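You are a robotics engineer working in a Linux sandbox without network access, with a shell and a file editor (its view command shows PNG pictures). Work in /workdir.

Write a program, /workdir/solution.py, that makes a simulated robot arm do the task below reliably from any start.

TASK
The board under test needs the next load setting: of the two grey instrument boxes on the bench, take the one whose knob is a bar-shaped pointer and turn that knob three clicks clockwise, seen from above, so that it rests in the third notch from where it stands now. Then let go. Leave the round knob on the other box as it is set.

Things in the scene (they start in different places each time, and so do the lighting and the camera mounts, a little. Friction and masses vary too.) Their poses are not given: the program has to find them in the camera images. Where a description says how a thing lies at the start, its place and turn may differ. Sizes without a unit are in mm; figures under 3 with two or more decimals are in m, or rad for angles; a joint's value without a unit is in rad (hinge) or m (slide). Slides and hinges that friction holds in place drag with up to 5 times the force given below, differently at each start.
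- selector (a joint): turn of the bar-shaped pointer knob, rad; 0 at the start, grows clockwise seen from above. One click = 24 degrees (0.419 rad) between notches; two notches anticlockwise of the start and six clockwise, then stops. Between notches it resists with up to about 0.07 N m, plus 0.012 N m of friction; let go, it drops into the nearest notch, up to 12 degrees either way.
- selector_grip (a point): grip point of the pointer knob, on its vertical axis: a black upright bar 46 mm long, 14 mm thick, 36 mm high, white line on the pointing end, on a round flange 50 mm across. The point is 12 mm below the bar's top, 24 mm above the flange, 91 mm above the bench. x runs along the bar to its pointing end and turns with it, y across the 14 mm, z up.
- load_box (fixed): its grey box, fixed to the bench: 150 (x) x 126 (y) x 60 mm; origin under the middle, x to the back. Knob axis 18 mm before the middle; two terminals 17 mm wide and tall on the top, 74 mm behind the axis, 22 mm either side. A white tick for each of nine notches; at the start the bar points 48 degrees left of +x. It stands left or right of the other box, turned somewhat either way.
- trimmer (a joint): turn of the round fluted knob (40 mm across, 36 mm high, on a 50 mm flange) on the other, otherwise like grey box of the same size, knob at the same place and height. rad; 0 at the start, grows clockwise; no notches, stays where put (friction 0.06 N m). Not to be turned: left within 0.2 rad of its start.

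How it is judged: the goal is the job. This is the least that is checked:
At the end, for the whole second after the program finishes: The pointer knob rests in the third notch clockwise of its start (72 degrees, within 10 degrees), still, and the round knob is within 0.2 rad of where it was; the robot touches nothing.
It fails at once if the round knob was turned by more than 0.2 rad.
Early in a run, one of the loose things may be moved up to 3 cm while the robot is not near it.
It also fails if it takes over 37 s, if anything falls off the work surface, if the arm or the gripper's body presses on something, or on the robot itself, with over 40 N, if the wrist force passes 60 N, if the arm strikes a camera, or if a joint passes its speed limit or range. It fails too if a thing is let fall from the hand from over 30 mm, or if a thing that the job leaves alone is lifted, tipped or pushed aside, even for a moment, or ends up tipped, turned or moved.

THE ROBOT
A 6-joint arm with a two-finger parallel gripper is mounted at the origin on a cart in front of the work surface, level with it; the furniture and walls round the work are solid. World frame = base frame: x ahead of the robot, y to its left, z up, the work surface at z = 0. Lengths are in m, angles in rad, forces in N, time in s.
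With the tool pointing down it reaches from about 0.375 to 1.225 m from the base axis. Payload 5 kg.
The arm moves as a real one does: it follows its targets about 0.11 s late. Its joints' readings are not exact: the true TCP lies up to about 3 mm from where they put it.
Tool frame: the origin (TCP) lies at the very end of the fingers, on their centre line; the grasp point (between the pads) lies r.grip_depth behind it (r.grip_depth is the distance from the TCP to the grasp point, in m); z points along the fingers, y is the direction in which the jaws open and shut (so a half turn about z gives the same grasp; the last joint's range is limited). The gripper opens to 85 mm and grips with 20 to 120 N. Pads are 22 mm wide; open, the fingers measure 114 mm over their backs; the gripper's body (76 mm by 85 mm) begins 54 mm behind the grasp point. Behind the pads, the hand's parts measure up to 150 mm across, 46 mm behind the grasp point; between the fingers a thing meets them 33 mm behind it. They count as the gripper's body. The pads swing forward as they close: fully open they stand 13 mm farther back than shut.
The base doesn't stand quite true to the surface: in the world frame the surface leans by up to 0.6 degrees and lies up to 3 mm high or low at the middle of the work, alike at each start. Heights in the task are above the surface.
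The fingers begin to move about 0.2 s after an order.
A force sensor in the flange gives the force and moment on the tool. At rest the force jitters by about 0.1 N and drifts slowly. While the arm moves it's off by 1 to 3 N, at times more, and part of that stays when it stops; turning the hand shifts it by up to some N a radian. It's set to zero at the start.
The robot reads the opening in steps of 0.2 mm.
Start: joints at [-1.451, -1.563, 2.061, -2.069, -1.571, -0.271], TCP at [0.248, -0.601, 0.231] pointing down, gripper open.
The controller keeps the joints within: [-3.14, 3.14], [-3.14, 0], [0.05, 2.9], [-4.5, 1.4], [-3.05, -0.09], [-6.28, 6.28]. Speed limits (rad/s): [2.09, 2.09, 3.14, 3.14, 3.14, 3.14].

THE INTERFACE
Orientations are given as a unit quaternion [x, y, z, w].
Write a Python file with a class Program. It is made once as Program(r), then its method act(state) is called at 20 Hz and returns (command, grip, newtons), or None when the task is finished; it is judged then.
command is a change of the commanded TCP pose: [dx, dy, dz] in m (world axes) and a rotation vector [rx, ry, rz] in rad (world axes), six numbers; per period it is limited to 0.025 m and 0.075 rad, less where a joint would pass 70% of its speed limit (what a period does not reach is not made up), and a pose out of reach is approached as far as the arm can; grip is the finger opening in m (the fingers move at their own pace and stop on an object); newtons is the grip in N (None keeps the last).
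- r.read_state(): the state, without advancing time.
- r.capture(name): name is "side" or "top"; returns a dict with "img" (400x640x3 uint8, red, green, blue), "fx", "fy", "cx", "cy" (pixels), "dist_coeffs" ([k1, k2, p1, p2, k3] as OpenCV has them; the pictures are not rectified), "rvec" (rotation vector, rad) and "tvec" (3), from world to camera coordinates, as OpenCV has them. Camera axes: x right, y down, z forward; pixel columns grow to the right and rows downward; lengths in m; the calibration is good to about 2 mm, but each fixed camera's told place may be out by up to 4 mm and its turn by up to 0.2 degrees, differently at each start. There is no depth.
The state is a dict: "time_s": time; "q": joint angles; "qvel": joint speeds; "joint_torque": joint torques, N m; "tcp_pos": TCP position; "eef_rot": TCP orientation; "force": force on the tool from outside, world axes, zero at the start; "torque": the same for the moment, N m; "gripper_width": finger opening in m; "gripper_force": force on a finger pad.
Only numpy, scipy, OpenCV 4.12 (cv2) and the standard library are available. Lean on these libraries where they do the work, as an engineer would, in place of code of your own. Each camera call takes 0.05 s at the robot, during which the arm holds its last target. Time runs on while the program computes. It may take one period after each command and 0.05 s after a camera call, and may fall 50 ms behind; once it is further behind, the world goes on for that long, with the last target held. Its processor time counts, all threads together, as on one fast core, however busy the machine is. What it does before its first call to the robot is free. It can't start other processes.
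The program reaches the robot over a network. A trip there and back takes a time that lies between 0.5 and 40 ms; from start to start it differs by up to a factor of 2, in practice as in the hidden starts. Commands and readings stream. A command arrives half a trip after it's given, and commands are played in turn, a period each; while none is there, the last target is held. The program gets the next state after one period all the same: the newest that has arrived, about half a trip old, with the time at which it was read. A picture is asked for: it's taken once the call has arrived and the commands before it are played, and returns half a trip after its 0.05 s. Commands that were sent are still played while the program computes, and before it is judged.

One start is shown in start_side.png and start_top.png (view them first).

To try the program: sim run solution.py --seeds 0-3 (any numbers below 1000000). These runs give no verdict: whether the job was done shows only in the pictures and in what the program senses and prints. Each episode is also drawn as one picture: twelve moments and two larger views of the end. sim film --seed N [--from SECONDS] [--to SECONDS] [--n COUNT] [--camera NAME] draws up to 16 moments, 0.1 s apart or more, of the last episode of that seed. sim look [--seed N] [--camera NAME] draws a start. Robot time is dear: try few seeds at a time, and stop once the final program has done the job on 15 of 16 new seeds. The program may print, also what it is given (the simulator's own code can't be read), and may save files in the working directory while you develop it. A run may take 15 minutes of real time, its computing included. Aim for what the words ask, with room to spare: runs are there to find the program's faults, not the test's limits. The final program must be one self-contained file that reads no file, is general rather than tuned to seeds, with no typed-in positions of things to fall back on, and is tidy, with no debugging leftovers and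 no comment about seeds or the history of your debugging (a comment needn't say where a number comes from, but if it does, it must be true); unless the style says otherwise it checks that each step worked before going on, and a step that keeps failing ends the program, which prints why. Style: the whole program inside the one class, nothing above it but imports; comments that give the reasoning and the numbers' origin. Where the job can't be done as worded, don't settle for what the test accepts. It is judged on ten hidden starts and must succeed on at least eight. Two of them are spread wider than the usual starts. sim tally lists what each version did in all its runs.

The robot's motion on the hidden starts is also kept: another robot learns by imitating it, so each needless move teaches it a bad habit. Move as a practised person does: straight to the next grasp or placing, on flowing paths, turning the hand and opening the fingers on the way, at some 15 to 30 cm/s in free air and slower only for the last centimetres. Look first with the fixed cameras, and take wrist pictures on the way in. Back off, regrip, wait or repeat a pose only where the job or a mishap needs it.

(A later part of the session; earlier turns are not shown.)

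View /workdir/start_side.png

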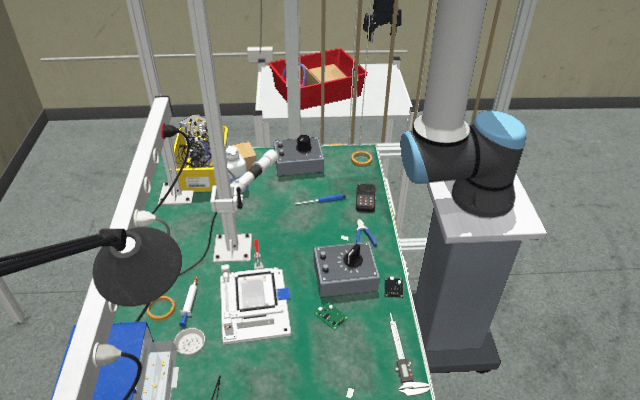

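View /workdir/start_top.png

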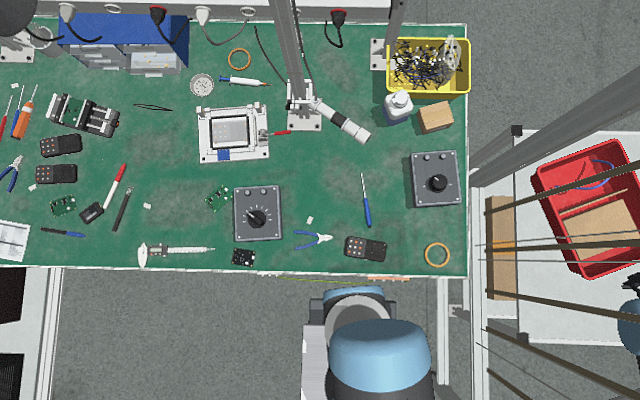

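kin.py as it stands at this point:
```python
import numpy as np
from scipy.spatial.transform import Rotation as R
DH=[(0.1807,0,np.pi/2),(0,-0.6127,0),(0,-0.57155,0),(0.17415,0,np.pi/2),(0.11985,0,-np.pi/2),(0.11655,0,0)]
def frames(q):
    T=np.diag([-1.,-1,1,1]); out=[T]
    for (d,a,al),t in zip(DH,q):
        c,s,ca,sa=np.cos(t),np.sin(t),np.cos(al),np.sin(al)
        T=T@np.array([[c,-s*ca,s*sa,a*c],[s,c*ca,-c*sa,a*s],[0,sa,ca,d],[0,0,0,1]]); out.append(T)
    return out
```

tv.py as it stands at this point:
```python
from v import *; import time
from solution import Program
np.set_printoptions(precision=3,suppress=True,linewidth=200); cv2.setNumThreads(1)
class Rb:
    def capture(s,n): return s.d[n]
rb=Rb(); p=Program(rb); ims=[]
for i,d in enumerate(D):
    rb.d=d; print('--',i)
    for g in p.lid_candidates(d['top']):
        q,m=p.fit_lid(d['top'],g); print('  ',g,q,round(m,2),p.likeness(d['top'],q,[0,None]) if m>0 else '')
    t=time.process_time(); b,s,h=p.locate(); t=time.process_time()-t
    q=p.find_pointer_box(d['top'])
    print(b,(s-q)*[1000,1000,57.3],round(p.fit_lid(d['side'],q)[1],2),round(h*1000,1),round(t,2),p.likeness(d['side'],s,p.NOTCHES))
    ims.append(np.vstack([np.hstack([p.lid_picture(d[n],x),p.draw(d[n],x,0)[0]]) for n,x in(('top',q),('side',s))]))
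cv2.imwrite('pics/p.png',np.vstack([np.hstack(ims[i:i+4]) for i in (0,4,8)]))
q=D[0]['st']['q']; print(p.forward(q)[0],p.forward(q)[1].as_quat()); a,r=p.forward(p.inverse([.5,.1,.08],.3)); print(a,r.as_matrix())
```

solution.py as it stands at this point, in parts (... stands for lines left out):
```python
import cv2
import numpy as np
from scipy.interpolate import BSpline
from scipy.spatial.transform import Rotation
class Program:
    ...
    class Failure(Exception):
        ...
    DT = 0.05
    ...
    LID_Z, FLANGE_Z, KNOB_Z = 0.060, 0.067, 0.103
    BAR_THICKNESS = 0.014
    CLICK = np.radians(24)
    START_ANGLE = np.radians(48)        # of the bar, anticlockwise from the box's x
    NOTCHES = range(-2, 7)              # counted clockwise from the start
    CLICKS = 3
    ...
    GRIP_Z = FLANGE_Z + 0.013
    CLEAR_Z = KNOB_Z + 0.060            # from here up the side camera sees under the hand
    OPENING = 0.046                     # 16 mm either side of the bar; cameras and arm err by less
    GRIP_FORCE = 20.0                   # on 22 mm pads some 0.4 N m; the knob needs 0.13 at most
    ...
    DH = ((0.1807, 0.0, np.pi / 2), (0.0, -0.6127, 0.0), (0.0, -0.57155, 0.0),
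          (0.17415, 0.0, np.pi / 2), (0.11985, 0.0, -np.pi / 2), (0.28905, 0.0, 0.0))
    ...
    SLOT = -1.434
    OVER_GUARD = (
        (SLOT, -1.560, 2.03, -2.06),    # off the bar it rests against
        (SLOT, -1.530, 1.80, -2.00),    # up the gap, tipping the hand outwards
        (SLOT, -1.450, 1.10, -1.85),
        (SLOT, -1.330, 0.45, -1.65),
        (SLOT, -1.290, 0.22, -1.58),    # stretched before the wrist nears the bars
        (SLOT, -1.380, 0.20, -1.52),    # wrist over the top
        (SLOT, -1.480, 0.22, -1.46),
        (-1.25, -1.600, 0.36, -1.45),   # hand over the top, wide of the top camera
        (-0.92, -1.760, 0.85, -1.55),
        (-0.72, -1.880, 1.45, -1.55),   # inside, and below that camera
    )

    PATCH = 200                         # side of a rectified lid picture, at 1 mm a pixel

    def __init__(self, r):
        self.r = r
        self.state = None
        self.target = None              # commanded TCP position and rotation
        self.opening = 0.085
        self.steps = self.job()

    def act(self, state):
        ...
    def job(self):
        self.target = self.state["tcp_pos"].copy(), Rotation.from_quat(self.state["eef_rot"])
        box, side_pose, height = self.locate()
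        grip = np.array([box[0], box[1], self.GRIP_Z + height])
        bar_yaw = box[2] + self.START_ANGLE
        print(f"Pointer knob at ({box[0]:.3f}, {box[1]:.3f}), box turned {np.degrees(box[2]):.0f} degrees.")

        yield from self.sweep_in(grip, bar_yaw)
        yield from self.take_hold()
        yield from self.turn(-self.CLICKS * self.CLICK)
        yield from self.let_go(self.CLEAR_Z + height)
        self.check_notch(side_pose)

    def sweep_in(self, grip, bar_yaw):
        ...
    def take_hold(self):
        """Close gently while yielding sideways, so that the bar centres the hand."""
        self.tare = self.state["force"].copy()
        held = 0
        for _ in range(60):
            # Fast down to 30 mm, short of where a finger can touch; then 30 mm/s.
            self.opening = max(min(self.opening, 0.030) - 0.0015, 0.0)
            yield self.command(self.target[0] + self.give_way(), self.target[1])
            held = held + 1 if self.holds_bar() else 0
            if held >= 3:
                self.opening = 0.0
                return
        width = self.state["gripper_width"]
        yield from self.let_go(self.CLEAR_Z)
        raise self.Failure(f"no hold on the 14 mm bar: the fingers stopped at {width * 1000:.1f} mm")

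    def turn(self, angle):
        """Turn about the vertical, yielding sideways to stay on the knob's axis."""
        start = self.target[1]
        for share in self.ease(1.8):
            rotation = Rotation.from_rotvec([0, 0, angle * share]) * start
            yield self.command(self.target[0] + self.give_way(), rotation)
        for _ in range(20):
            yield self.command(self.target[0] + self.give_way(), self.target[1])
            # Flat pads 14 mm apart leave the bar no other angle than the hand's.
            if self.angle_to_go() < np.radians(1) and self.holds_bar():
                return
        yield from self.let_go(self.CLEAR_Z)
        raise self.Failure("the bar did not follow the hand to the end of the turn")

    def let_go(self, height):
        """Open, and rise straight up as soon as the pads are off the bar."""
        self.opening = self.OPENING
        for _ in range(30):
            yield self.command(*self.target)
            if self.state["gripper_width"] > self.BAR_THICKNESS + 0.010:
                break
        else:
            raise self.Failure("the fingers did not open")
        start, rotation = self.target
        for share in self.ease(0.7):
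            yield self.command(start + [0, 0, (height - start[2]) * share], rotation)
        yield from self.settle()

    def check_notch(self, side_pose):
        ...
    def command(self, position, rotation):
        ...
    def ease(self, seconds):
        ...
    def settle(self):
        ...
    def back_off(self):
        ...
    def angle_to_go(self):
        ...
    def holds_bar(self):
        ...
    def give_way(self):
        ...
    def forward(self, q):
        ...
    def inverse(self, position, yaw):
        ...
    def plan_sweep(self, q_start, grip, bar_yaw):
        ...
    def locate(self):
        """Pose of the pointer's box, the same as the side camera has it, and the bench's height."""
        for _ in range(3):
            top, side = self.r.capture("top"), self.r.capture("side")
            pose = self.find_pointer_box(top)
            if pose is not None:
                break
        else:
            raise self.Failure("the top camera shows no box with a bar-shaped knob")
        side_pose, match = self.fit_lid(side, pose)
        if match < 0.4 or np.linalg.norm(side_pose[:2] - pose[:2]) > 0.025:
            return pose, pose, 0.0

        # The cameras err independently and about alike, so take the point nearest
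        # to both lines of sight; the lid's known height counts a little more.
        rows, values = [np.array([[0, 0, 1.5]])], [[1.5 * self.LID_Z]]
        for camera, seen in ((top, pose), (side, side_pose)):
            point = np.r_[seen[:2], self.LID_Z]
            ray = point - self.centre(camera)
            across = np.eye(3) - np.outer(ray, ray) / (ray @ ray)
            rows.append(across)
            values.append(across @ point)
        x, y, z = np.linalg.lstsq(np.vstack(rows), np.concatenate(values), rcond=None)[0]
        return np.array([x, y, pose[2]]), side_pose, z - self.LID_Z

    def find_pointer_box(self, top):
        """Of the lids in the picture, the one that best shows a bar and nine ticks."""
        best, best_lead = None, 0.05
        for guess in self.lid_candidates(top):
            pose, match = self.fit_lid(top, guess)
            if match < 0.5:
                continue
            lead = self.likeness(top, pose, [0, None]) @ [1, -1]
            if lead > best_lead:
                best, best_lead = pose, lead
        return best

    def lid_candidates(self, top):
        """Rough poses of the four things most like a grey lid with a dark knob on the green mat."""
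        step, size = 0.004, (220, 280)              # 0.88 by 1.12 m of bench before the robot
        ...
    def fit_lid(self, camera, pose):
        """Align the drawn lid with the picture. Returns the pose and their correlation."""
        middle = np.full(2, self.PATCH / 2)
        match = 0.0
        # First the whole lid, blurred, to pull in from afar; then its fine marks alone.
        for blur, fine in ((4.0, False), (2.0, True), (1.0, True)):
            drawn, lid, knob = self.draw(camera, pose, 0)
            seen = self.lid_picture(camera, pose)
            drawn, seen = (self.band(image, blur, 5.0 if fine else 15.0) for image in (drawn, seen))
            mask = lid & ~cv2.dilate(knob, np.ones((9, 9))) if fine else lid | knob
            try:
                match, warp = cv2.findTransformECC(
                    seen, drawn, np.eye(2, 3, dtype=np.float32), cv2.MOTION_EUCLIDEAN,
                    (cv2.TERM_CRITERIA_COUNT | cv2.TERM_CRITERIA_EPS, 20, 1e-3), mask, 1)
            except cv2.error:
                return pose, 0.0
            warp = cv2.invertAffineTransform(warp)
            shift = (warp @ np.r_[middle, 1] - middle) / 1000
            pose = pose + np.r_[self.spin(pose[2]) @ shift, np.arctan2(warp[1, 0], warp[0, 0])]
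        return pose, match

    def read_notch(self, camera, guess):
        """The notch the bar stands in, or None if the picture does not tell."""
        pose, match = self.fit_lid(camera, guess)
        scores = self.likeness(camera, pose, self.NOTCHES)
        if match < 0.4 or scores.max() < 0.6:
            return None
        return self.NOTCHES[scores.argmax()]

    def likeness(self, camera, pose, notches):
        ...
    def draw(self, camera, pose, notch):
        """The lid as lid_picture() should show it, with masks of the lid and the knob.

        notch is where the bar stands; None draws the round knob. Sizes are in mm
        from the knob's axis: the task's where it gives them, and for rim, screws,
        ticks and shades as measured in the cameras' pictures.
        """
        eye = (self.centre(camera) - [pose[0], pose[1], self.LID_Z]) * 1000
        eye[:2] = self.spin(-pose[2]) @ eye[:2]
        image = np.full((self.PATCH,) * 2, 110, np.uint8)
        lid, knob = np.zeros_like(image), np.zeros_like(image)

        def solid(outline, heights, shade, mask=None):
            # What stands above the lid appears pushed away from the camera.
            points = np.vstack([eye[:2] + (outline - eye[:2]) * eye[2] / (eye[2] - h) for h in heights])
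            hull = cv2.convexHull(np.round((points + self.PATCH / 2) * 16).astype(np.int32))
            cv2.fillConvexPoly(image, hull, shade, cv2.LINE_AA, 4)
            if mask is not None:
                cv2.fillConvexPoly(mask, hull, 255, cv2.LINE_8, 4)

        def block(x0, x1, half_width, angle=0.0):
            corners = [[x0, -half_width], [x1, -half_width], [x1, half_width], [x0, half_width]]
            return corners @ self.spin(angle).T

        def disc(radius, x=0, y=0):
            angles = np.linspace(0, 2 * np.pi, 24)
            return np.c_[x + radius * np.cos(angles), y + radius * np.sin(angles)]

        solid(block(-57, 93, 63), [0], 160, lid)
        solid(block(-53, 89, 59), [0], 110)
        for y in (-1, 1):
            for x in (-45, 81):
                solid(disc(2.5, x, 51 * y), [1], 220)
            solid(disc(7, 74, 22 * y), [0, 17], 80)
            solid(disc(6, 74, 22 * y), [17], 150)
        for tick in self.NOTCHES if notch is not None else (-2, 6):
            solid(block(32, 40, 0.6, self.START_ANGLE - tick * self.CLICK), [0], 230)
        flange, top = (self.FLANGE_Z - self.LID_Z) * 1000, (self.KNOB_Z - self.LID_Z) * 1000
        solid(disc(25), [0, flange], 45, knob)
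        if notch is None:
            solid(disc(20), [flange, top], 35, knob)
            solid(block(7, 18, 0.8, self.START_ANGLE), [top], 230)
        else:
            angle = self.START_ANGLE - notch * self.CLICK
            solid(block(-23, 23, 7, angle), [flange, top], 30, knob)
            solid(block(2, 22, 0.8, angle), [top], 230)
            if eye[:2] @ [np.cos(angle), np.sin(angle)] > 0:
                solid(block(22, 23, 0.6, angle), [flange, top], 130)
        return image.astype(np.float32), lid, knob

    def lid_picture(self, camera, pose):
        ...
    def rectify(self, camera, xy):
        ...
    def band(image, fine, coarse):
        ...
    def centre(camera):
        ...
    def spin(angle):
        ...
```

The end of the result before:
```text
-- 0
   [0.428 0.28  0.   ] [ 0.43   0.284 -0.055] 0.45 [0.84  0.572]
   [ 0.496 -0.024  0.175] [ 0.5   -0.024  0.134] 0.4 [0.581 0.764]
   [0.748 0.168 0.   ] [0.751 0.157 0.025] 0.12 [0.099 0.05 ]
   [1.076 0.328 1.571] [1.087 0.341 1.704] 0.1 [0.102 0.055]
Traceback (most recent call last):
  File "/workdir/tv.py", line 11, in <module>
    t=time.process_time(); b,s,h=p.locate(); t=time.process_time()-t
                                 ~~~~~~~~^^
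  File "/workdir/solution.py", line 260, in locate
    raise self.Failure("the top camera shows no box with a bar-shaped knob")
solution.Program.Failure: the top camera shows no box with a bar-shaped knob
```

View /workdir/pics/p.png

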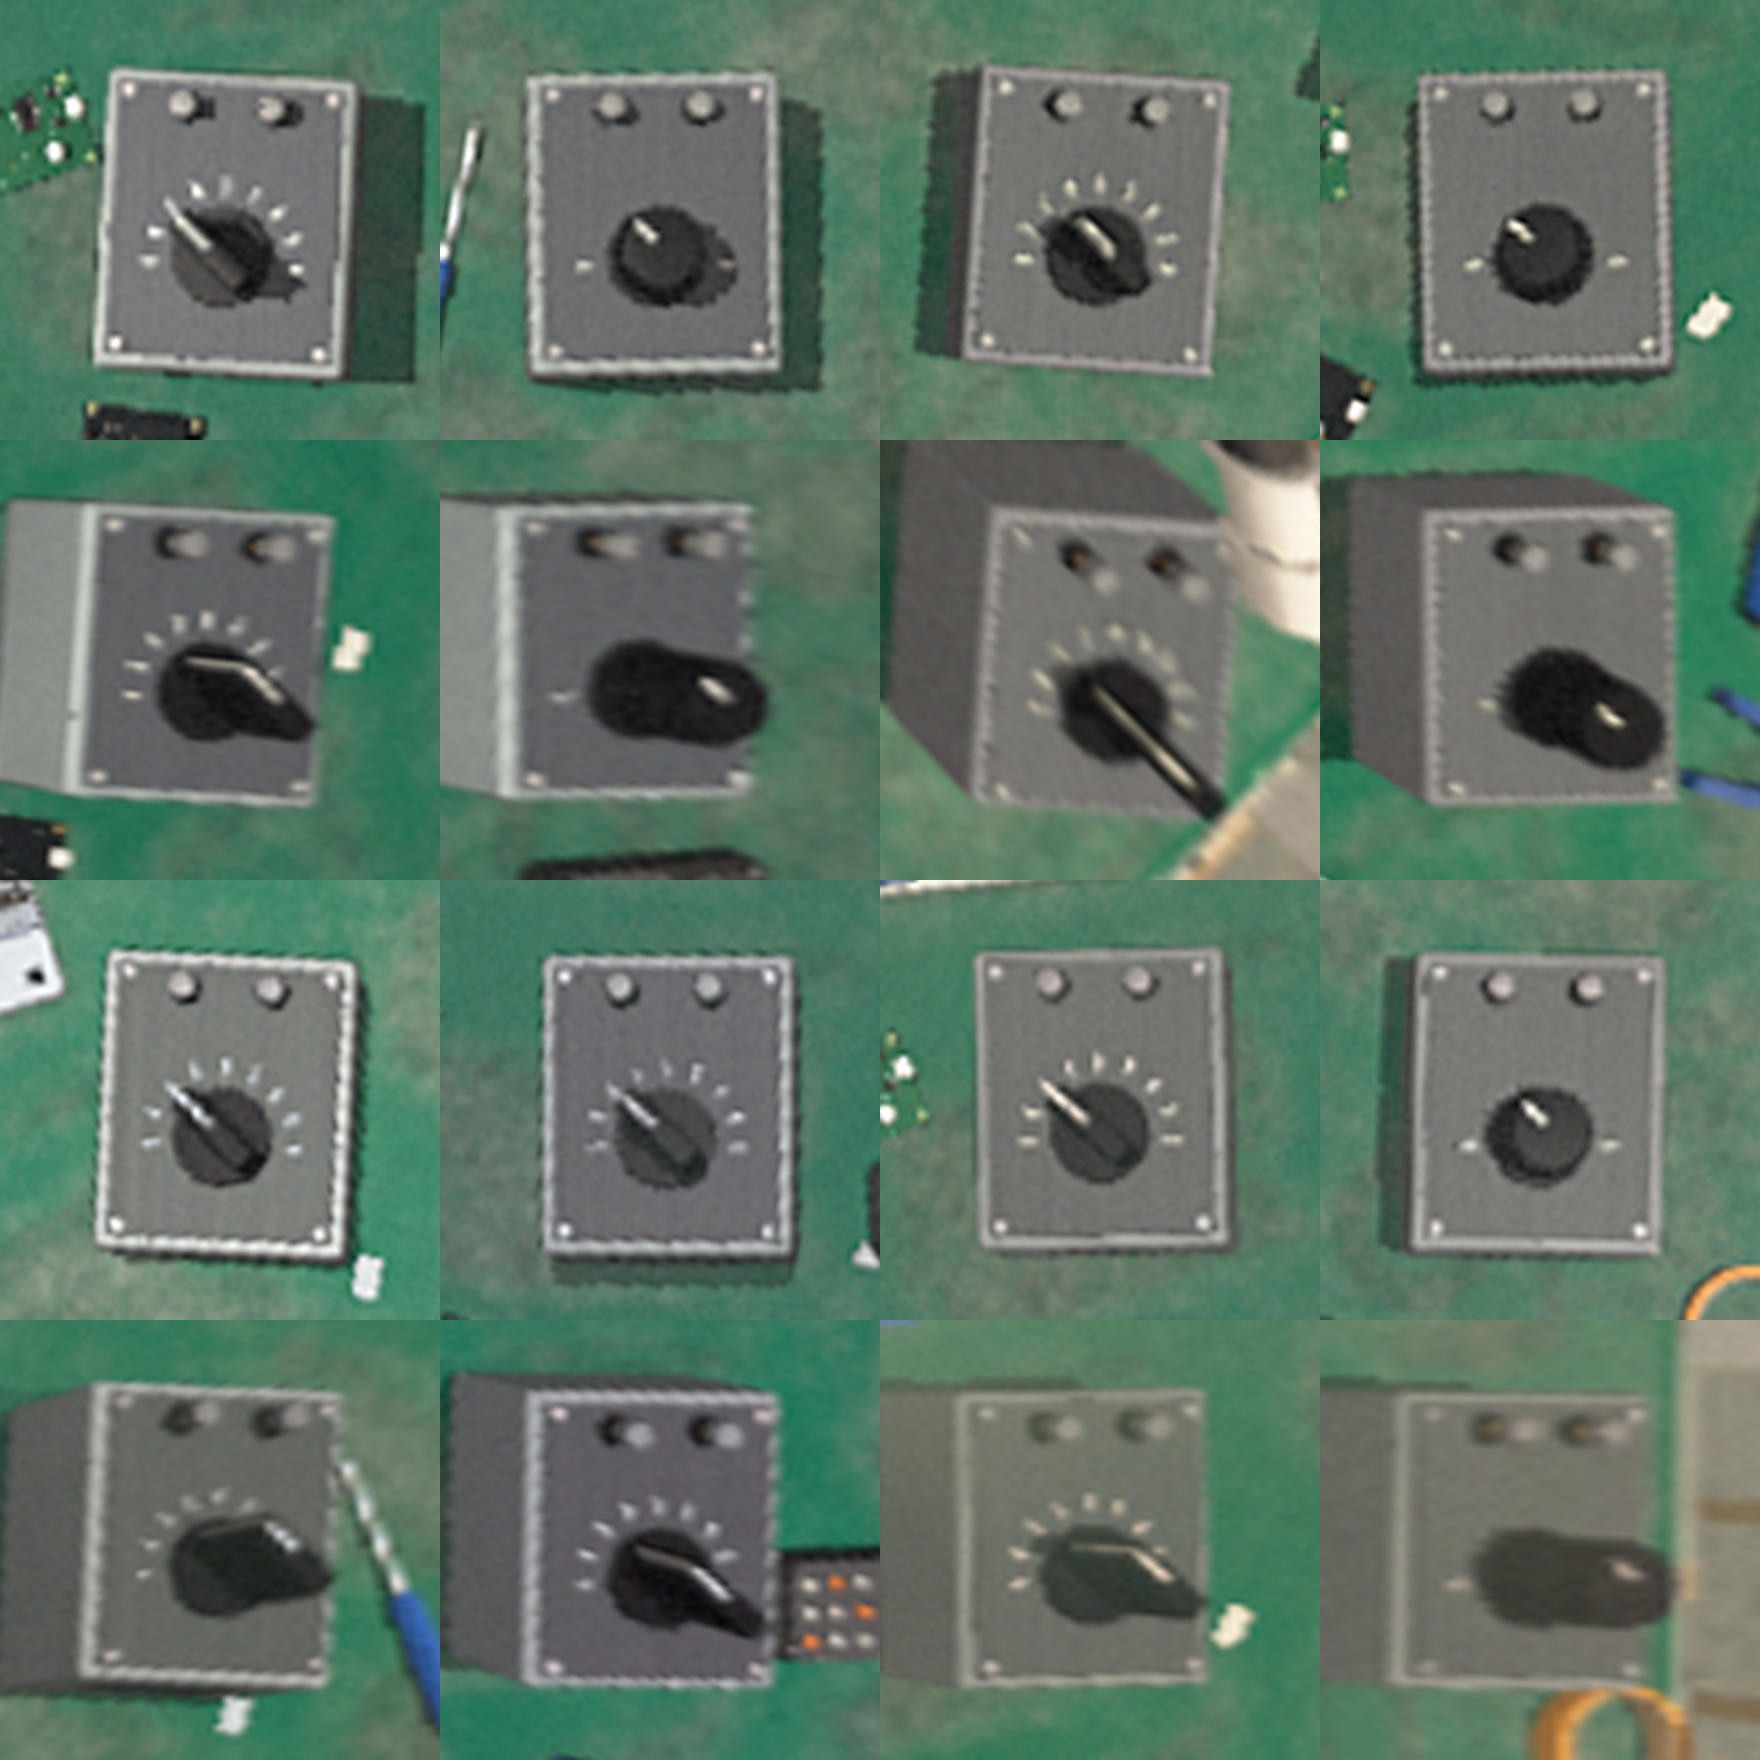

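```bash
cd /workdir; sed -i 's/if match < 0.5:/if match < 0.25:/' solution.py; python tv.py
```

View /workdir/pics/p.png

```text
-- 0
   [0.428 0.28  0.   ] [ 0.43   0.284 -0.055] 0.45 [0.84  0.572]
   [ 0.496 -0.024  0.175] [ 0.5   -0.024  0.134] 0.4 [0.581 0.764]
   [0.748 0.168 0.   ] [0.751 0.157 0.025] 0.12 [0.099 0.05 ]
   [1.076 0.328 1.571] [1.087 0.341 1.704] 0.1 [0.102 0.055]
[ 0.431  0.287 -0.055] [ 3.26   9.427 -0.246] 0.4 -1.4 2.11 [0.354 0.345 0.743 0.298 0.367 0.368 0.424 0.386 0.384]
-- 1
   [0.432 0.24  0.349] [0.433 0.239 0.37 ] 0.32 [0.64  0.853]
   [ 0.54  -0.124  0.698] [ 0.541 -0.127  0.681] 0.53 [0.868 0.641]
   [1.056 0.108 0.   ] [ 1.053  0.115 -0.297] 0.07 [0.093 0.118]
   [ 1.056 -0.196  0.   ] [ 1.056 -0.196  0.   ] 0.0 
[ 0.542 -0.129  0.681] [ 1.072 -8.408 -0.196] 0.6 0.9 1.24 [0.256 0.247 0.755 0.263 0.239 0.194 0.222 0.267 0.303]
-- 2
   [ 0.544  0.16  -0.698] [ 0.548  0.162 -0.654] 0.54 [0.895 0.671]
   [ 0.536 -0.132  0.524] [ 0.541 -0.135  0.495] 0.47 [0.587 0.85 ]
   [1.076 0.344 1.571] [1.092 0.359 1.995] 0.1 [0.152 0.149]
   [ 1.076  0.432 -1.571] [ 1.09   0.424 -1.932] 0.0 
[ 0.546  0.164 -0.654] [-5.726  7.345  0.31 ] 0.53 -0.8 1.32 [0.397 0.428 0.638 0.471 0.52  0.413 0.362 0.358 0.538]
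-- 3
   [ 0.552 -0.132  0.175] [ 0.553 -0.132  0.11 ] 0.56 [0.782 0.487]
   [ 0.52   0.064 -0.349] [ 0.524  0.063 -0.277] 0.38 [0.585 0.775]
   [1.06  0.376 0.   ] [ 1.077  0.396 -0.658] 0.0 
   [1.06  0.024 0.   ] [ 1.073  0.04  -0.3  ] 0.0 
[ 0.553 -0.133  0.11 ] [-1.31  -4.406 -0.18 ] 0.54 0.6 1.42 [0.298 0.296 0.701 0.252 0.354 0.337 0.403 0.373 0.367]
-- 4
   [ 0.512  0.204 -0.349] [ 0.513  0.205 -0.26 ] 0.34 [0.896 0.68 ]
   [ 0.492 -0.116  0.175] [ 0.495 -0.121  0.219] 0.33 [0.604 0.868]
   [0.736 0.168 0.   ] [ 0.736  0.17  -0.361] 0.0 
   [ 1.064 -0.2    0.   ] [ 1.068 -0.195 -0.913] 0.05 [0.056 0.002]
[ 0.516  0.206 -0.26 ] [5.358 1.207 0.485] 0.46 -0.3 1.18 [0.305 0.346 0.657 0.4   0.431 0.394 0.332 0.392 0.347]
-- 5
   [ 0.496 -0.056 -0.175] [ 0.498 -0.06  -0.161] 0.45 [0.751 0.48 ]
   [ 0.508  0.236 -0.349] [ 0.508  0.236 -0.279] 0.32 [0.625 0.797]
   [0.74  0.168 0.   ] [ 0.741  0.168 -0.351] 0.0 
   [ 1.064 -0.092  0.   ] [ 1.062 -0.099  0.216] 0.11 [0.135 0.089]
[ 0.499 -0.06  -0.161] [ 1.821 -0.055 -0.081] 0.52 -0.1 1.0 [0.328 0.336 0.57  0.37  0.364 0.347 0.404 0.341 0.367]
-- 6
   [0.46  0.26  0.175] [0.464 0.259 0.222] 0.42 [0.875 0.633]
   [ 0.448 -0.184  0.175] [ 0.451 -0.183  0.112] 0.42 [0.604 0.844]
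   [0.744 0.168 0.   ] [ 0.743  0.169 -0.293] 0.0 
   [1.06  0.028 0.   ] [1.06  0.028 0.   ] 0.0 
[0.464 0.261 0.222] [-0.223  5.289 -0.431] 0.54 -0.7 0.98 [0.376 0.363 0.778 0.261 0.332 0.341 0.328 0.439 0.407]
-- 7
   [ 0.476 -0.112  0.175] [ 0.479 -0.113  0.159] 0.49 [0.793 0.549]
   [ 0.436  0.128 -0.175] [ 0.437  0.128 -0.226] 0.28 [0.66  0.841]
   [0.744 0.168 0.   ] [ 0.745  0.168 -0.336] 0.0 
   [ 1.076 -0.212  1.571] [ 1.076 -0.212  1.571] 0.0 
[ 0.478 -0.113  0.159] [-1.245 -0.588 -0.221] 0.5 0.1 0.83 [0.347 0.332 0.714 0.307 0.337 0.341 0.334 0.409 0.371]
-- 8
   [ 0.472 -0.148 -0.524] [ 0.476 -0.152 -0.464] 0.45 [0.625 0.816]
   [0.468 0.316 0.   ] [0.472 0.316 0.088] 0.44 [0.855 0.587]
   [0.74  0.168 0.   ] [ 0.742  0.168 -0.317] 0.0 
   [ 1.064 -0.208  0.   ] [ 1.087 -0.204  0.405] 0.0 
[0.471 0.313 0.088] [-0.99  -6.445 -0.239] 0.62 0.9 1.29 [0.38  0.379 0.803 0.329 0.342 0.377 0.384 0.401 0.397]
-- 9
   [ 0.44  -0.128  0.175] [ 0.441 -0.13   0.179] 0.53 [0.84  0.568]
   [0.484 0.2   0.349] [0.488 0.201 0.297] 0.34 [0.611 0.812]
   [0.748 0.168 0.   ] [ 0.744  0.168 -0.225] 0.09 [0.189 0.158]
   [ 1.076  0.44  -1.571] [ 1.066  0.435 -1.451] 0.08 [ 0.04  -0.001]
[ 0.44  -0.127  0.179] [-1.71  10.978 -0.149] 0.52 -1.2 1.48 [0.36  0.341 0.69  0.253 0.313 0.302 0.336 0.39  0.36 ]
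-- 10
   [ 0.444 -0.128  0.   ] [ 0.448 -0.132 -0.011] 0.36 [0.604 0.795]
   [0.472 0.284 0.   ] [0.473 0.285 0.016] 0.5 [0.909 0.636]
   [1.064 0.024 0.   ] [1.087 0.025 0.031] 0.02 [0.09  0.117]
   [ 1.06 -0.2   0.  ] [ 1.078 -0.189 -0.644] 0.0 
[0.472 0.287 0.016] [-0.458  5.104  0.317] 0.52 -0.7 0.87 [0.337 0.38  0.745 0.305 0.368 0.347 0.409 0.385 0.371]
-- 11
   [ 0.46   0.224 -0.175] [ 0.462  0.223 -0.096] 0.48 [0.892 0.616]
   [ 0.496 -0.196 -0.175] [ 0.498 -0.202 -0.293] 0.46 [0.605 0.821]
   [0.736 0.168 0.   ] [ 0.739  0.167 -0.265] 0.0 
   [ 0.864 -0.172 -0.698] [ 0.866 -0.168 -0.499] 0.1 [0.083 0.07 ]
[ 0.468  0.223 -0.096] [12.619  0.419  0.177] 0.52 -0.4 1.19 [0.303 0.24  0.728 0.243 0.346 0.338 0.376 0.335 0.356]
[ 0.248 -0.601  0.231] [ 0.831 -0.556 -0.    -0.   ]
[0.5  0.1  0.08] [[ 0.955  0.296 -0.   ]
 [ 0.296 -0.955  0.   ]
 [-0.    -0.    -1.   ]]
[ WARN:0@45.074] global loadsave.cpp:1063 imwrite_ Unsupported depth image for selected encoder is fallbacked to CV_8U.
```

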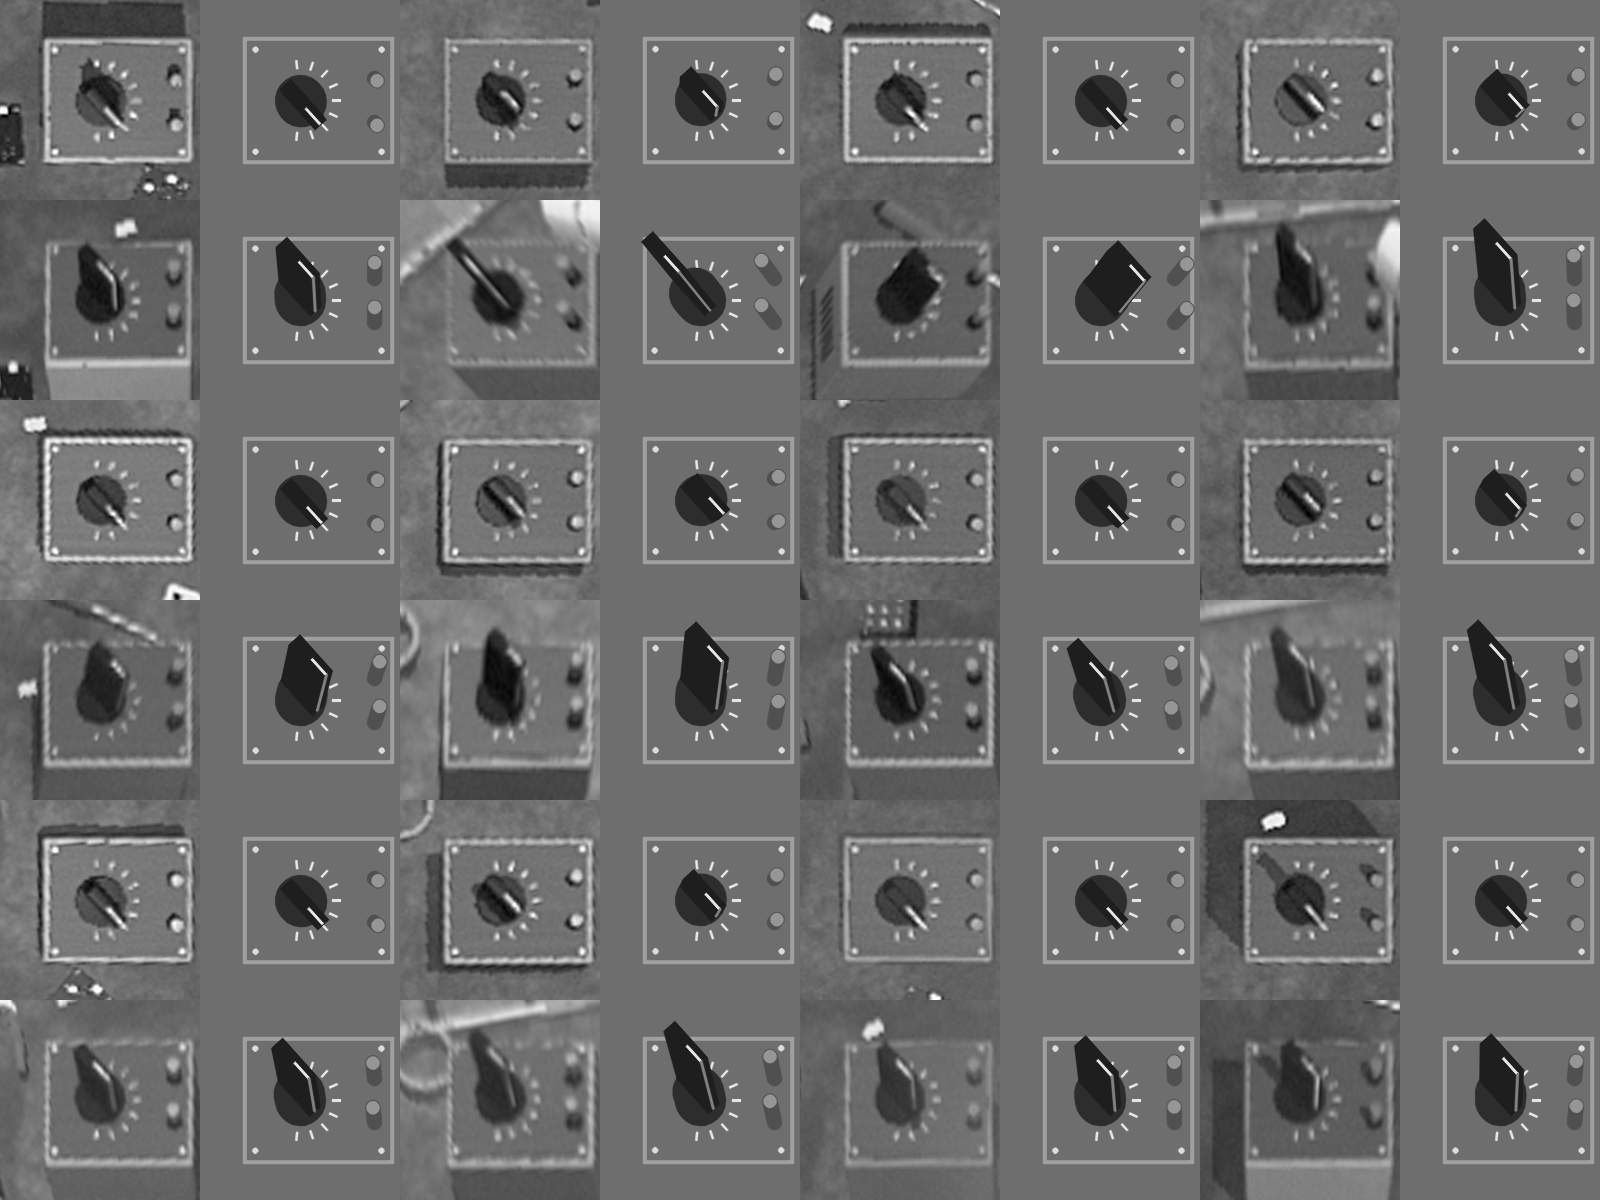

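```bash
cd /workdir; python - <<'E'
s=open('solution.py').read()
def rep(a,b):
    global s
    assert a in s,a
    s=s.replace(a,b)
rep('''        match = 0.0
        # First''','''        # First''')
rep("match, warp = cv2.findTransformECC(","_, warp = cv2.findTransformECC(")
rep("20, 1e-3), mask, 1)","12, 1e-3), mask, 1)")
rep('''        return pose, match

    def read''','''        seen = self.band(self.lid_picture(camera, pose), 1.0, 5.0)
        return pose, np.corrcoef(seen[mask > 0], drawn[mask > 0])[0, 1]

    def read''')
rep('''        best, best_lead = None, 0.05
        for guess in self.lid_candidates(top):
            pose, match = self.fit_lid(top, guess)
            if match < 0.25:
                continue
            lead = self.likeness(top, pose, [0, None]) @ [1, -1]
            if lead > best_lead:
                best, best_lead = pose, lead
        return best
''','''        lids = []
        for guess in self.lid_candidates(top):
            pose, match = self.fit_lid(top, guess)
            if match > self.LID_MATCH:
                as_bar, as_round = self.likeness(top, pose, [0, None])
                lids.append((as_bar - as_round, pose))
            if len(lids) == 2:
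                break
        # The right drawing leads the wrong one by about 0.2.
        lead, pose = max(lids, key=lambda lid: lid[0], default=(0.0, None))
        return pose if lead > 0.05 else None
''')
rep("match < 0.4","match < self.LID_MATCH")
rep('''at 1 mm a pixel
''','''at 1 mm a pixel
    LID_MATCH = 0.35                    # lids correlate with their drawing by 0.5 or more, clutter by under 0.2
''')
rep("        self.r = r\n","        cv2.setNumThreads(1)\n        self.r = r\n")
rep("box, side_pose, height = self.locate()","box, side_pose = self.locate()")
rep("self.GRIP_Z + height","self.GRIP_Z")
rep("self.let_go(self.CLEAR_Z + height)","self.let_go(self.CLEAR_Z)")
rep("self.let_go(self.CLEAR_Z)","self.let_go()")
rep("def let_go(self, height)","def let_go(self)")
rep("(height - start[2])","(self.CLEAR_Z - start[2])")
rep("return pose, pose, 0.0","return pose, pose")
rep("side_pose, z - self.LID_Z","side_pose")
rep("x, y, z = np.linalg.lstsq","x, y, _ = np.linalg.lstsq")
rep("box, the same as the side camera has it, and the bench's height.","box, and the same as the side camera alone has it.")
rep("block(-57, 93, 63)","block(-56.5, 92.5, 62.5)")
rep("block(-53, 89, 59)","block(-52, 88, 58)")
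open('solution.py','w').write(s)
E
sed -i 's/b,s,h=p.locate()/b,s=p.locate(); h=0/' tv.py; python tv.py 2>&1 | grep -v '^--'
cat > tp.py <<'E'
from kin import *; from solution import Program
np.set_printoptions(precision=3,suppress=True,linewidth=200)
p=Program(None); q0=np.array([-1.45044,-1.56324,2.06144,-2.0688,-1.5708,-.271])
def caps(q):
    F=frames(q); P=[f[:3,3] for f in F]; lat=np.array([-np.sin(q[0]),np.cos(q[0]),0]); d5=(P[5]-P[4])/.11985; z=F[6][:3,2]; y=F[6][:3,0]
    return dict(upper=(P[1]+.176*lat,P[2]+.176*lat,.06),elbow=(P[2]+.04*lat,P[2]+.19*lat,.06),fore=(P[2]+.039*lat,P[3]+.039*lat,.043),w1=(P[3]+.009*lat,P[3]+.169*lat,.046),
      w2=(P[4]-.03*d5,P[5]+.01*d5,.046),w3=(P[5]-.02*z,P[6]+.09*z,.05),hand=(P[6]+.1*z-.04*y,P[6]+.1*z+.04*y,.04),tip=(P[6]+.16*z-.045*y,P[6]+.16*z+.045*y,.015))
obs={'rod%d'%i:((x,-.362,-.05),(x,-.362,1.2),.005) for i,x in enumerate([-.07,.0385,.151,.26,.372,.482])}
obs['post']=((.585,-.345,-.5),(.585,-.345,1.25),.03); obs['cam']=((.3,.095,1.39),(.3,.095,1.8),.06); obs['scope']=((.637,.002,.182),(.726,.141,.184),.024); obs['stand']=((.76,.15,0),(.76,.15,1.6),.03)
t=np.linspace(0,1,40)[:,None]
def dist(a,b):
    A=a[0]+(a[1]-a[0])*t; b0,b1=np.array(b[0]),np.array(b[1]); u=np.clip((A-b0)@(b1-b0)/((b1-b0)@(b1-b0)),0,1)
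    return np.linalg.norm(A-b0-u[:,None]*(b1-b0),axis=1).min()-a[2]-b[2]
for k,(g,yaw) in enumerate([((.5,-.21,.08),.8),((.43,-.2,.08),1.5),((.56,-.2,.08),.1),((.43,.32,.08),.8),((.57,.12,.08),.1),((.57,-.05,.08),1.5)]):
    Q=p.plan_sweep(q0,np.array(g),yaw); T=[p.forward(q) for q in np.vstack([q0,Q])]; X=np.array([a for a,_ in T])
    st=np.linalg.norm(np.diff(X,axis=0),axis=1); rot=[(T[i+1][1]*T[i][1].inv()).magnitude() for i in range(len(Q))]
    print(g,'T',len(Q)*.05,'len',st.sum().round(2),st.max().round(4),np.max(rot).round(3),'acc',np.linalg.norm(np.diff(X,2,axis=0),axis=1).max()*400,np.abs(np.diff(Q,2,axis=0)).max(0)*400,'q3min',Q[:,2].min(),Q[-1])
    best={}
    for i,q in enumerate(Q):
        for n,c in caps(q).items():
            for m,o in obs.items():
                key=(n,m[:3]); d=dist(c,o)
                if d<best.get(key,(.09,))[0]: best[key]=(round(float(d),3),round(i*.05,2))
    print('   ',best); print('    lateral in last 6cm',np.abs(X[X[:,2]<.14][:,:2]-g[:2]).max())
    if k in(0,3):
        for i in range(0,len(Q),10): print('     ',i*.05,Q[i],X[i+1],frames(Q[i])[3][:3,3],(st[i]*20).round(2))
E
python tp.py
```

```text
[ WARN:0@32.053] global loadsave.cpp:1063 imwrite_ Unsupported depth image for selected encoder is fallbacked to CV_8U.
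   [0.428 0.28  0.   ] [ 0.43   0.284 -0.055] 0.64 [0.842 0.575]
   [ 0.496 -0.024  0.175] [ 0.5   -0.024  0.134] 0.58 [0.587 0.774]
   [0.748 0.168 0.   ] [ 0.744  0.168 -0.192] 0.09 [0.114 0.056]
   [1.076 0.328 1.571] [1.092 0.33  1.863] 0.0 
[ 0.431  0.287 -0.055] [ 3.284 10.055 -0.25 ] 0.54 0 0.81 [0.34  0.322 0.774 0.29  0.36  0.363 0.419 0.378 0.369]
   [0.432 0.24  0.349] [0.433 0.239 0.37 ] 0.53 [0.645 0.861]
   [ 0.54  -0.124  0.698] [ 0.541 -0.127  0.68 ] 0.69 [0.87  0.643]
   [1.056 0.108 0.   ] [ 1.052  0.114 -0.321] 0.07 [0.1   0.124]
   [ 1.056 -0.196  0.   ] [ 1.056 -0.196  0.   ] 0.0 
[ 0.542 -0.129  0.68 ] [ 1.291 -7.679 -0.264] 0.65 0 0.93 [0.245 0.252 0.769 0.264 0.224 0.188 0.212 0.253 0.298]
   [ 0.544  0.16  -0.698] [ 0.548  0.162 -0.653] 0.72 [0.894 0.675]
   [ 0.536 -0.132  0.524] [ 0.541 -0.135  0.494] 0.65 [0.597 0.868]
   [1.076 0.344 1.571] [1.076 0.344 1.571] 0.0 
   [ 1.076  0.432 -1.571] [ 1.091  0.422 -1.937] 0.0 
[ 0.545  0.164 -0.653] [-5.488  8.305  0.136] 0.63 0 1.1 [0.383 0.401 0.688 0.471 0.527 0.411 0.361 0.354 0.535]
   [ 0.552 -0.132  0.175] [ 0.553 -0.132  0.109] 0.72 [0.795 0.5  ]
   [ 0.52   0.064 -0.349] [ 0.524  0.063 -0.276] 0.57 [0.586 0.78 ]
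   [1.06  0.376 0.   ] [ 1.076  0.397 -0.676] 0.0 
   [1.06  0.024 0.   ] [1.073 0.026 0.017] 0.0 
[ 0.552 -0.132  0.109] [-1.268 -4.034 -0.268] 0.6 0 0.67 [0.288 0.284 0.701 0.242 0.341 0.331 0.391 0.364 0.355]
   [ 0.512  0.204 -0.349] [ 0.513  0.205 -0.257] 0.56 [0.896 0.682]
   [ 0.492 -0.116  0.175] [ 0.494 -0.121  0.218] 0.54 [0.609 0.882]
   [0.736 0.168 0.   ] [ 0.736  0.17  -0.374] 0.0 
   [ 1.064 -0.2    0.   ] [ 1.087 -0.2    0.381] 0.0 
[ 0.516  0.206 -0.257] [5.426 2.431 0.205] 0.6 0 0.84 [0.304 0.322 0.717 0.408 0.427 0.396 0.33  0.386 0.351]
   [ 0.496 -0.056 -0.175] [ 0.497 -0.06  -0.161] 0.62 [0.782 0.507]
   [ 0.508  0.236 -0.349] [ 0.508  0.236 -0.275] 0.51 [0.617 0.827]
   [0.74  0.168 0.   ] [ 0.742  0.168 -0.352] 0.0 
   [ 1.064 -0.092  0.   ] [ 1.062 -0.1    0.212] 0.09 [0.133 0.083]
[ 0.498 -0.06  -0.161] [ 1.899  0.309 -0.   ] 0.64 0 0.78 [0.325 0.325 0.599 0.379 0.345 0.346 0.404 0.34  0.365]
   [0.46  0.26  0.175] [0.464 0.259 0.223] 0.62 [0.871 0.629]
   [ 0.448 -0.184  0.175] [ 0.451 -0.183  0.111] 0.6 [0.616 0.862]
   [0.744 0.168 0.   ] [ 0.743  0.169 -0.262] 0.0 
   [1.06  0.028 0.   ] [1.06  0.028 0.   ] 0.0 
[0.464 0.261 0.223] [ 0.046  6.141 -0.541] 0.67 0 0.77 [0.373 0.364 0.793 0.27  0.335 0.344 0.335 0.437 0.395]
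   [ 0.476 -0.112  0.175] [ 0.478 -0.113  0.157] 0.68 [0.825 0.576]
   [ 0.436  0.128 -0.175] [ 0.437  0.127 -0.224] 0.5 [0.663 0.859]
   [0.744 0.168 0.   ] [ 0.743  0.163 -0.134] 0.09 [0.068 0.021]
   [ 1.076 -0.212  1.571] [ 1.076 -0.212  1.571] 0.0 
[ 0.478 -0.113  0.157] [-0.934 -0.13  -0.197] 0.6 0 0.93 [0.341 0.321 0.723 0.308 0.323 0.341 0.33  0.403 0.364]
   [ 0.472 -0.148 -0.524] [ 0.475 -0.152 -0.465] 0.61 [0.635 0.84 ]
   [0.468 0.316 0.   ] [0.471 0.315 0.089] 0.63 [0.859 0.589]
   [0.74  0.168 0.   ] [ 0.743  0.168 -0.393] 0.0 
   [ 1.064 -0.208  0.   ] [ 1.064 -0.208  0.   ] 0.0 
[0.471 0.313 0.089] [-0.76  -5.732 -0.348] 0.73 0 0.93 [0.373 0.369 0.823 0.335 0.35  0.38  0.387 0.398 0.389]
   [ 0.44  -0.128  0.175] [ 0.441 -0.13   0.178] 0.7 [0.858 0.581]
   [0.484 0.2   0.349] [0.487 0.2   0.297] 0.54 [0.611 0.814]
   [0.748 0.168 0.   ] [ 0.75   0.17  -0.258] 0.0 
   [ 1.076  0.44  -1.571] [ 1.066  0.434 -1.448] 0.08 [ 0.039 -0.003]
[ 0.44  -0.127  0.178] [-1.101 11.344 -0.064] 0.6 0 0.74 [0.379 0.354 0.715 0.266 0.315 0.313 0.339 0.393 0.367]
   [ 0.444 -0.128  0.   ] [ 0.448 -0.131 -0.013] 0.53 [0.642 0.841]
   [0.472 0.284 0.   ] [0.472 0.285 0.017] 0.67 [0.908 0.633]
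   [1.064 0.024 0.   ] [1.085 0.034 0.123] 0.01 [0.085 0.113]
   [ 1.06 -0.2   0.  ] [ 1.078 -0.186 -0.829] 0.0 
[0.472 0.287 0.017] [-0.364  5.857  0.155] 0.64 0 0.74 [0.331 0.367 0.775 0.314 0.37  0.356 0.412 0.381 0.368]
   [ 0.46   0.224 -0.175] [ 0.462  0.223 -0.095] 0.66 [0.894 0.621]
   [ 0.496 -0.196 -0.175] [ 0.498 -0.202 -0.292] 0.62 [0.606 0.826]
   [0.736 0.168 0.   ] [ 0.739  0.167 -0.271] 0.0 
   [ 0.864 -0.172 -0.698] [ 0.866 -0.168 -0.497] 0.09 [0.084 0.07 ]
[ 0.468  0.223 -0.095] [12.786  0.978  0.101] 0.63 0 0.78 [0.29  0.221 0.732 0.24  0.332 0.332 0.368 0.323 0.345]
[ 0.248 -0.601  0.231] [ 0.831 -0.556 -0.    -0.   ]
[0.5  0.1  0.08] [[ 0.955  0.296 -0.   ]
 [ 0.296 -0.955  0.   ]
 [-0.    -0.    -1.   ]]
(0.5, -0.21, 0.08) T 10.450000000000001 len 2.76 0.0145 0.033 acc 0.5974446289817101 [1.053 0.831 1.47  1.263 0.    0.762] q3min 0.20671271263945418 [-0.725 -1.553  2.39  -2.407 -1.571 -1.525]
    {('fore', 'rod'): (-0.003, 0.0), ('w1', 'rod'): (0.038, 4.1), ('w2', 'rod'): (0.012, 4.05), ('w3', 'rod'): (0.017, 5.8), ('hand', 'rod'): (-0.007, 5.9), ('tip', 'rod'): (-0.003, 6.4), ('tip', 'pos'): (0.01, 7.5), ('hand', 'pos'): (0.008, 7.65), ('w3', 'pos'): (0.038, 7.4), ('w2', 'pos'): (0.065, 8.65)}
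    lateral in last 6cm 0.0004738884947256272
      0.0 [-1.449 -1.563  2.059 -2.068 -1.571 -0.271] [ 0.249 -0.602  0.232] [ 0.062 -0.504  0.521] 0.04
      0.5 [-1.436 -1.549  1.941 -2.038 -1.571 -0.271] [ 0.265 -0.653  0.295] [ 0.073 -0.537  0.575] 0.28
      1.0 [-1.434 -1.523  1.734 -1.988 -1.571 -0.271] [ 0.277 -0.734  0.415] [ 0.08  -0.582  0.673] 0.29
      1.5 [-1.434 -1.498  1.523 -1.941 -1.571 -0.271] [ 0.285 -0.795  0.546] [ 0.084 -0.61   0.778] 0.29
      2.0 [-1.434 -1.471  1.304 -1.89  -1.571 -0.271] [ 0.291 -0.834  0.685] [ 0.085 -0.619  0.885] 0.29
      2.5 [-1.434 -1.438  1.071 -1.832 -1.571 -0.271] [ 0.293 -0.85   0.829] [ 0.084 -0.609  0.993] 0.29
      3.0 [-1.434 -1.396  0.815 -1.761 -1.571 -0.271] [ 0.291 -0.84   0.974] [ 0.08  -0.579  1.098] 0.29
      3.5 [-1.434 -1.346  0.532 -1.675 -1.571 -0.271] [ 0.286 -0.8    1.113] [ 0.072 -0.525  1.193] 0.29
      4.0 [-1.434 -1.311  0.261 -1.585 -1.571 -0.271] [ 0.275 -0.722  1.233] [ 0.06  -0.438  1.269] 0.29
      4.5 [-1.434 -1.402  0.208 -1.508 -1.571 -0.271] [ 0.258 -0.596  1.301] [ 0.043 -0.31   1.316] 0.29
      5.0 [-1.336 -1.541  0.299 -1.458 -1.571 -0.271] [ 0.289 -0.461  1.319] [ 0.047 -0.198  1.334] 0.29
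      5.5 [-1.112 -1.666  0.573 -1.493 -1.571 -0.278] [ 0.384 -0.383  1.248] [ 0.091 -0.183  1.298] 0.29
      6.0 [-0.949 -1.749  0.853 -1.532 -1.571 -0.367] [ 0.459 -0.342  1.131] [ 0.145 -0.202  1.23 ] 0.29
      6.5 [-0.844 -1.806  1.1   -1.549 -1.571 -0.55 ] [ 0.507 -0.309  0.999] [ 0.194 -0.218  1.147] 0.29
      7.0 [-0.778 -1.843  1.328 -1.567 -1.571 -0.773] [ 0.534 -0.282  0.859] [ 0.237 -0.233  1.053] 0.29
      7.5 [-0.741 -1.86   1.542 -1.602 -1.571 -1.   ] [ 0.545 -0.262  0.716] [ 0.272 -0.248  0.947] 0.29
      8.0 [-0.726 -1.86   1.749 -1.661 -1.571 -1.218] [ 0.541 -0.247  0.572] [ 0.294 -0.261  0.831] 0.29
      8.5 [-0.724 -1.843  1.952 -1.755 -1.571 -1.411] [ 0.523 -0.23   0.429] [ 0.302 -0.267  0.708] 0.29
      9.0 [-0.725 -1.792  2.156 -1.937 -1.571 -1.522] [ 0.505 -0.214  0.286] [ 0.299 -0.265  0.575] 0.29
      9.5 [-0.725 -1.665  2.323 -2.228 -1.571 -1.525] [ 0.501 -0.211  0.152] [ 0.295 -0.261  0.441] 0.22
      10.0 [-0.725 -1.585  2.374 -2.36  -1.571 -1.525] [ 0.5   -0.21   0.099] [ 0.295 -0.261  0.388] 0.06
(0.43, -0.2, 0.08) T 10.450000000000001 len 2.76 0.0145 0.026 acc 0.5974446289817101 [1.053 0.831 1.47  1.331 0.    0.664] q3min 0.20671271263945418 [-0.811 -1.678  2.505 -2.398 -1.571  0.83 ]
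    {('fore', 'rod'): (-0.003, 0.0), ('w1', 'rod'): (0.038, 4.1), ('w2', 'rod'): (0.012, 4.05), ('w3', 'rod'): (0.017, 5.8), ('hand', 'rod'): (-0.008, 5.9), ('tip', 'rod'): (0.004, 5.75), ('tip', 'pos'): (0.043, 6.6), ('hand', 'pos'): (0.052, 7.0), ('w3', 'pos'): (0.047, 6.95)}
    lateral in last 6cm 0.0005485581523684002
(0.56, -0.2, 0.08) T 10.450000000000001 len 2.76 0.0145 0.026 acc 0.5974446289817101 [1.053 0.831 1.47  1.127 0.    0.286] q3min 0.20671271263945418 [-0.64  -1.469  2.297 -2.399 -1.571 -0.74 ]
    {('fore', 'rod'): (-0.003, 0.0), ('w1', 'rod'): (0.038, 4.1), ('w2', 'rod'): (0.012, 4.05), ('w3', 'rod'): (0.017, 5.8), ('hand', 'rod'): (-0.008, 5.9), ('tip', 'rod'): (0.001, 6.45), ('tip', 'pos'): (0.01, 7.55), ('hand', 'pos'): (0.005, 7.85), ('w3', 'pos'): (0.031, 7.55), ('w2', 'pos'): (0.056, 8.45)}
    lateral in last 6cm 0.0004604980017907101
(0.43, 0.32, 0.08) T 11.4 len 3.04 0.0146 0.026 acc 0.6684956253346793 [1.088 0.831 1.47  1.218 0.    0.116] q3min 0.20671271263945418 [ 0.309 -1.564  2.401 -2.407 -1.571 -0.491]
    {('fore', 'rod'): (-0.003, 0.0), ('w1', 'rod'): (0.038, 4.1), ('w2', 'rod'): (0.012, 4.05), ('w3', 'rod'): (0.017, 5.8), ('hand', 'rod'): (-0.008, 5.9), ('tip', 'rod'): (0.004, 6.4), ('tip', 'pos'): (0.038, 6.9), ('hand', 'pos'): (0.046, 6.9), ('w3', 'pos'): (0.053, 6.7)}
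    lateral in last 6cm 0.0006316793566669698
      0.0 [-1.449 -1.563  2.059 -2.068 -1.571 -0.271] [ 0.249 -0.602  0.232] [ 0.062 -0.504  0.521] 0.04
      0.5 [-1.436 -1.549  1.941 -2.038 -1.571 -0.271] [ 0.265 -0.653  0.295] [ 0.073 -0.537  0.575] 0.28
      1.0 [-1.434 -1.523  1.734 -1.988 -1.571 -0.271] [ 0.277 -0.734  0.415] [ 0.08  -0.582  0.673] 0.29
      1.5 [-1.434 -1.498  1.523 -1.941 -1.571 -0.271] [ 0.285 -0.795  0.546] [ 0.084 -0.61   0.778] 0.29
      2.0 [-1.434 -1.471  1.304 -1.89  -1.571 -0.271] [ 0.291 -0.834  0.685] [ 0.085 -0.619  0.885] 0.29
      2.5 [-1.434 -1.438  1.071 -1.832 -1.571 -0.271] [ 0.293 -0.85   0.829] [ 0.084 -0.609  0.993] 0.29
      3.0 [-1.434 -1.396  0.815 -1.761 -1.571 -0.271] [ 0.291 -0.84   0.974] [ 0.08  -0.579  1.098] 0.29
      3.5 [-1.434 -1.346  0.532 -1.675 -1.571 -0.271] [ 0.286 -0.8    1.113] [ 0.072 -0.525  1.193] 0.29
      4.0 [-1.434 -1.311  0.261 -1.585 -1.571 -0.271] [ 0.275 -0.722  1.233] [ 0.06  -0.438  1.269] 0.29
      4.5 [-1.434 -1.402  0.208 -1.508 -1.571 -0.271] [ 0.258 -0.596  1.301] [ 0.043 -0.31   1.316] 0.29
      5.0 [-1.336 -1.541  0.299 -1.458 -1.571 -0.271] [ 0.289 -0.461  1.319] [ 0.047 -0.198  1.334] 0.29
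      5.5 [-1.112 -1.666  0.573 -1.493 -1.571 -0.272] [ 0.384 -0.383  1.248] [ 0.091 -0.183  1.298] 0.29
      6.0 [-0.949 -1.749  0.853 -1.532 -1.571 -0.288] [ 0.459 -0.342  1.131] [ 0.145 -0.202  1.23 ] 0.29
      6.5 [-0.835 -1.806  1.096 -1.549 -1.571 -0.319] [ 0.51  -0.303  1.001] [ 0.196 -0.216  1.149] 0.29
      7.0 [-0.71  -1.841  1.302 -1.564 -1.571 -0.354] [ 0.551 -0.244  0.876] [ 0.248 -0.213  1.064] 0.29
      7.5 [-0.556 -1.859  1.472 -1.587 -1.571 -0.386] [ 0.583 -0.157  0.765] [ 0.302 -0.187  0.984] 0.29
      8.0 [-0.379 -1.866  1.615 -1.618 -1.571 -0.412] [ 0.598 -0.051  0.668] [ 0.349 -0.139  0.909] 0.29
      8.5 [-0.193 -1.867  1.745 -1.657 -1.571 -0.436] [0.588 0.062 0.578] [ 0.382 -0.075  0.836] 0.29
      9.0 [-0.004 -1.861  1.871 -1.706 -1.571 -0.457] [0.552 0.172 0.49 ] [ 0.396 -0.002  0.762] 0.29
      9.5 [ 0.179 -1.846  2.004 -1.78  -1.571 -0.477] [0.493 0.266 0.398] [0.391 0.071 0.68 ] 0.29
      10.0 [ 0.306 -1.8    2.175 -1.947 -1.571 -0.491] [0.437 0.321 0.279] [0.375 0.118 0.568] 0.29
      10.5 [ 0.309 -1.67   2.338 -2.239 -1.571 -0.491] [0.431 0.32  0.147] [0.369 0.118 0.436] 0.21
      11.0 [ 0.309 -1.593  2.386 -2.364 -1.571 -0.491] [0.43  0.32  0.097] [0.369 0.118 0.386] 0.06
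(0.57, 0.12, 0.08) T 10.9 len 2.89 0.0145 0.026 acc 0.5974446289817101 [1.053 0.831 1.47  1.161 0.    0.043] q3min 0.20671271263945418 [-0.096 -1.488  2.319 -2.402 -1.571 -0.196]
    {('fore', 'rod'): (-0.003, 0.0), ('w1', 'rod'): (0.038, 4.1), ('w2', 'rod'): (0.012, 4.05), ('w3', 'rod'): (0.017, 5.8), ('hand', 'rod'): (-0.008, 5.9), ('tip', 'rod'): (0.004, 6.4), ('tip', 'pos'): (0.036, 7.05), ('hand', 'pos'): (0.041, 7.05), ('w3', 'pos'): (0.048, 6.75), ('tip', 'sco'): (0.052, 9.85), ('hand', 'sco'): (0.031, 10.3), ('w3', 'sco'): (0.046, 10.7)}
    lateral in last 6cm 0.00057700380428094
(0.57, -0.05, 0.08) T 10.600000000000001 len 2.8 0.0145 0.026 acc 0.5974446289817101 [1.053 0.831 1.47  1.211 0.    0.894] q3min 0.20671271263945418 [-0.397 -1.504  2.337 -2.404 -1.571  1.245]
    {('fore', 'rod'): (-0.003, 0.0), ('w1', 'rod'): (0.038, 4.1), ('w2', 'rod'): (0.012, 4.05), ('w3', 'rod'): (0.017, 5.8), ('hand', 'rod'): (-0.008, 5.9), ('tip', 'rod'): (0.004, 5.75), ('tip', 'pos'): (0.04, 6.65), ('hand', 'pos'): (0.049, 6.9), ('w3', 'pos'): (0.045, 7.0), ('tip', 'sco'): (0.021, 9.6), ('hand', 'sco'): (-0.003, 9.9), ('w3', 'sco'): (0.011, 10.55)}
    lateral in last 6cm 0.0005483540611186388
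```

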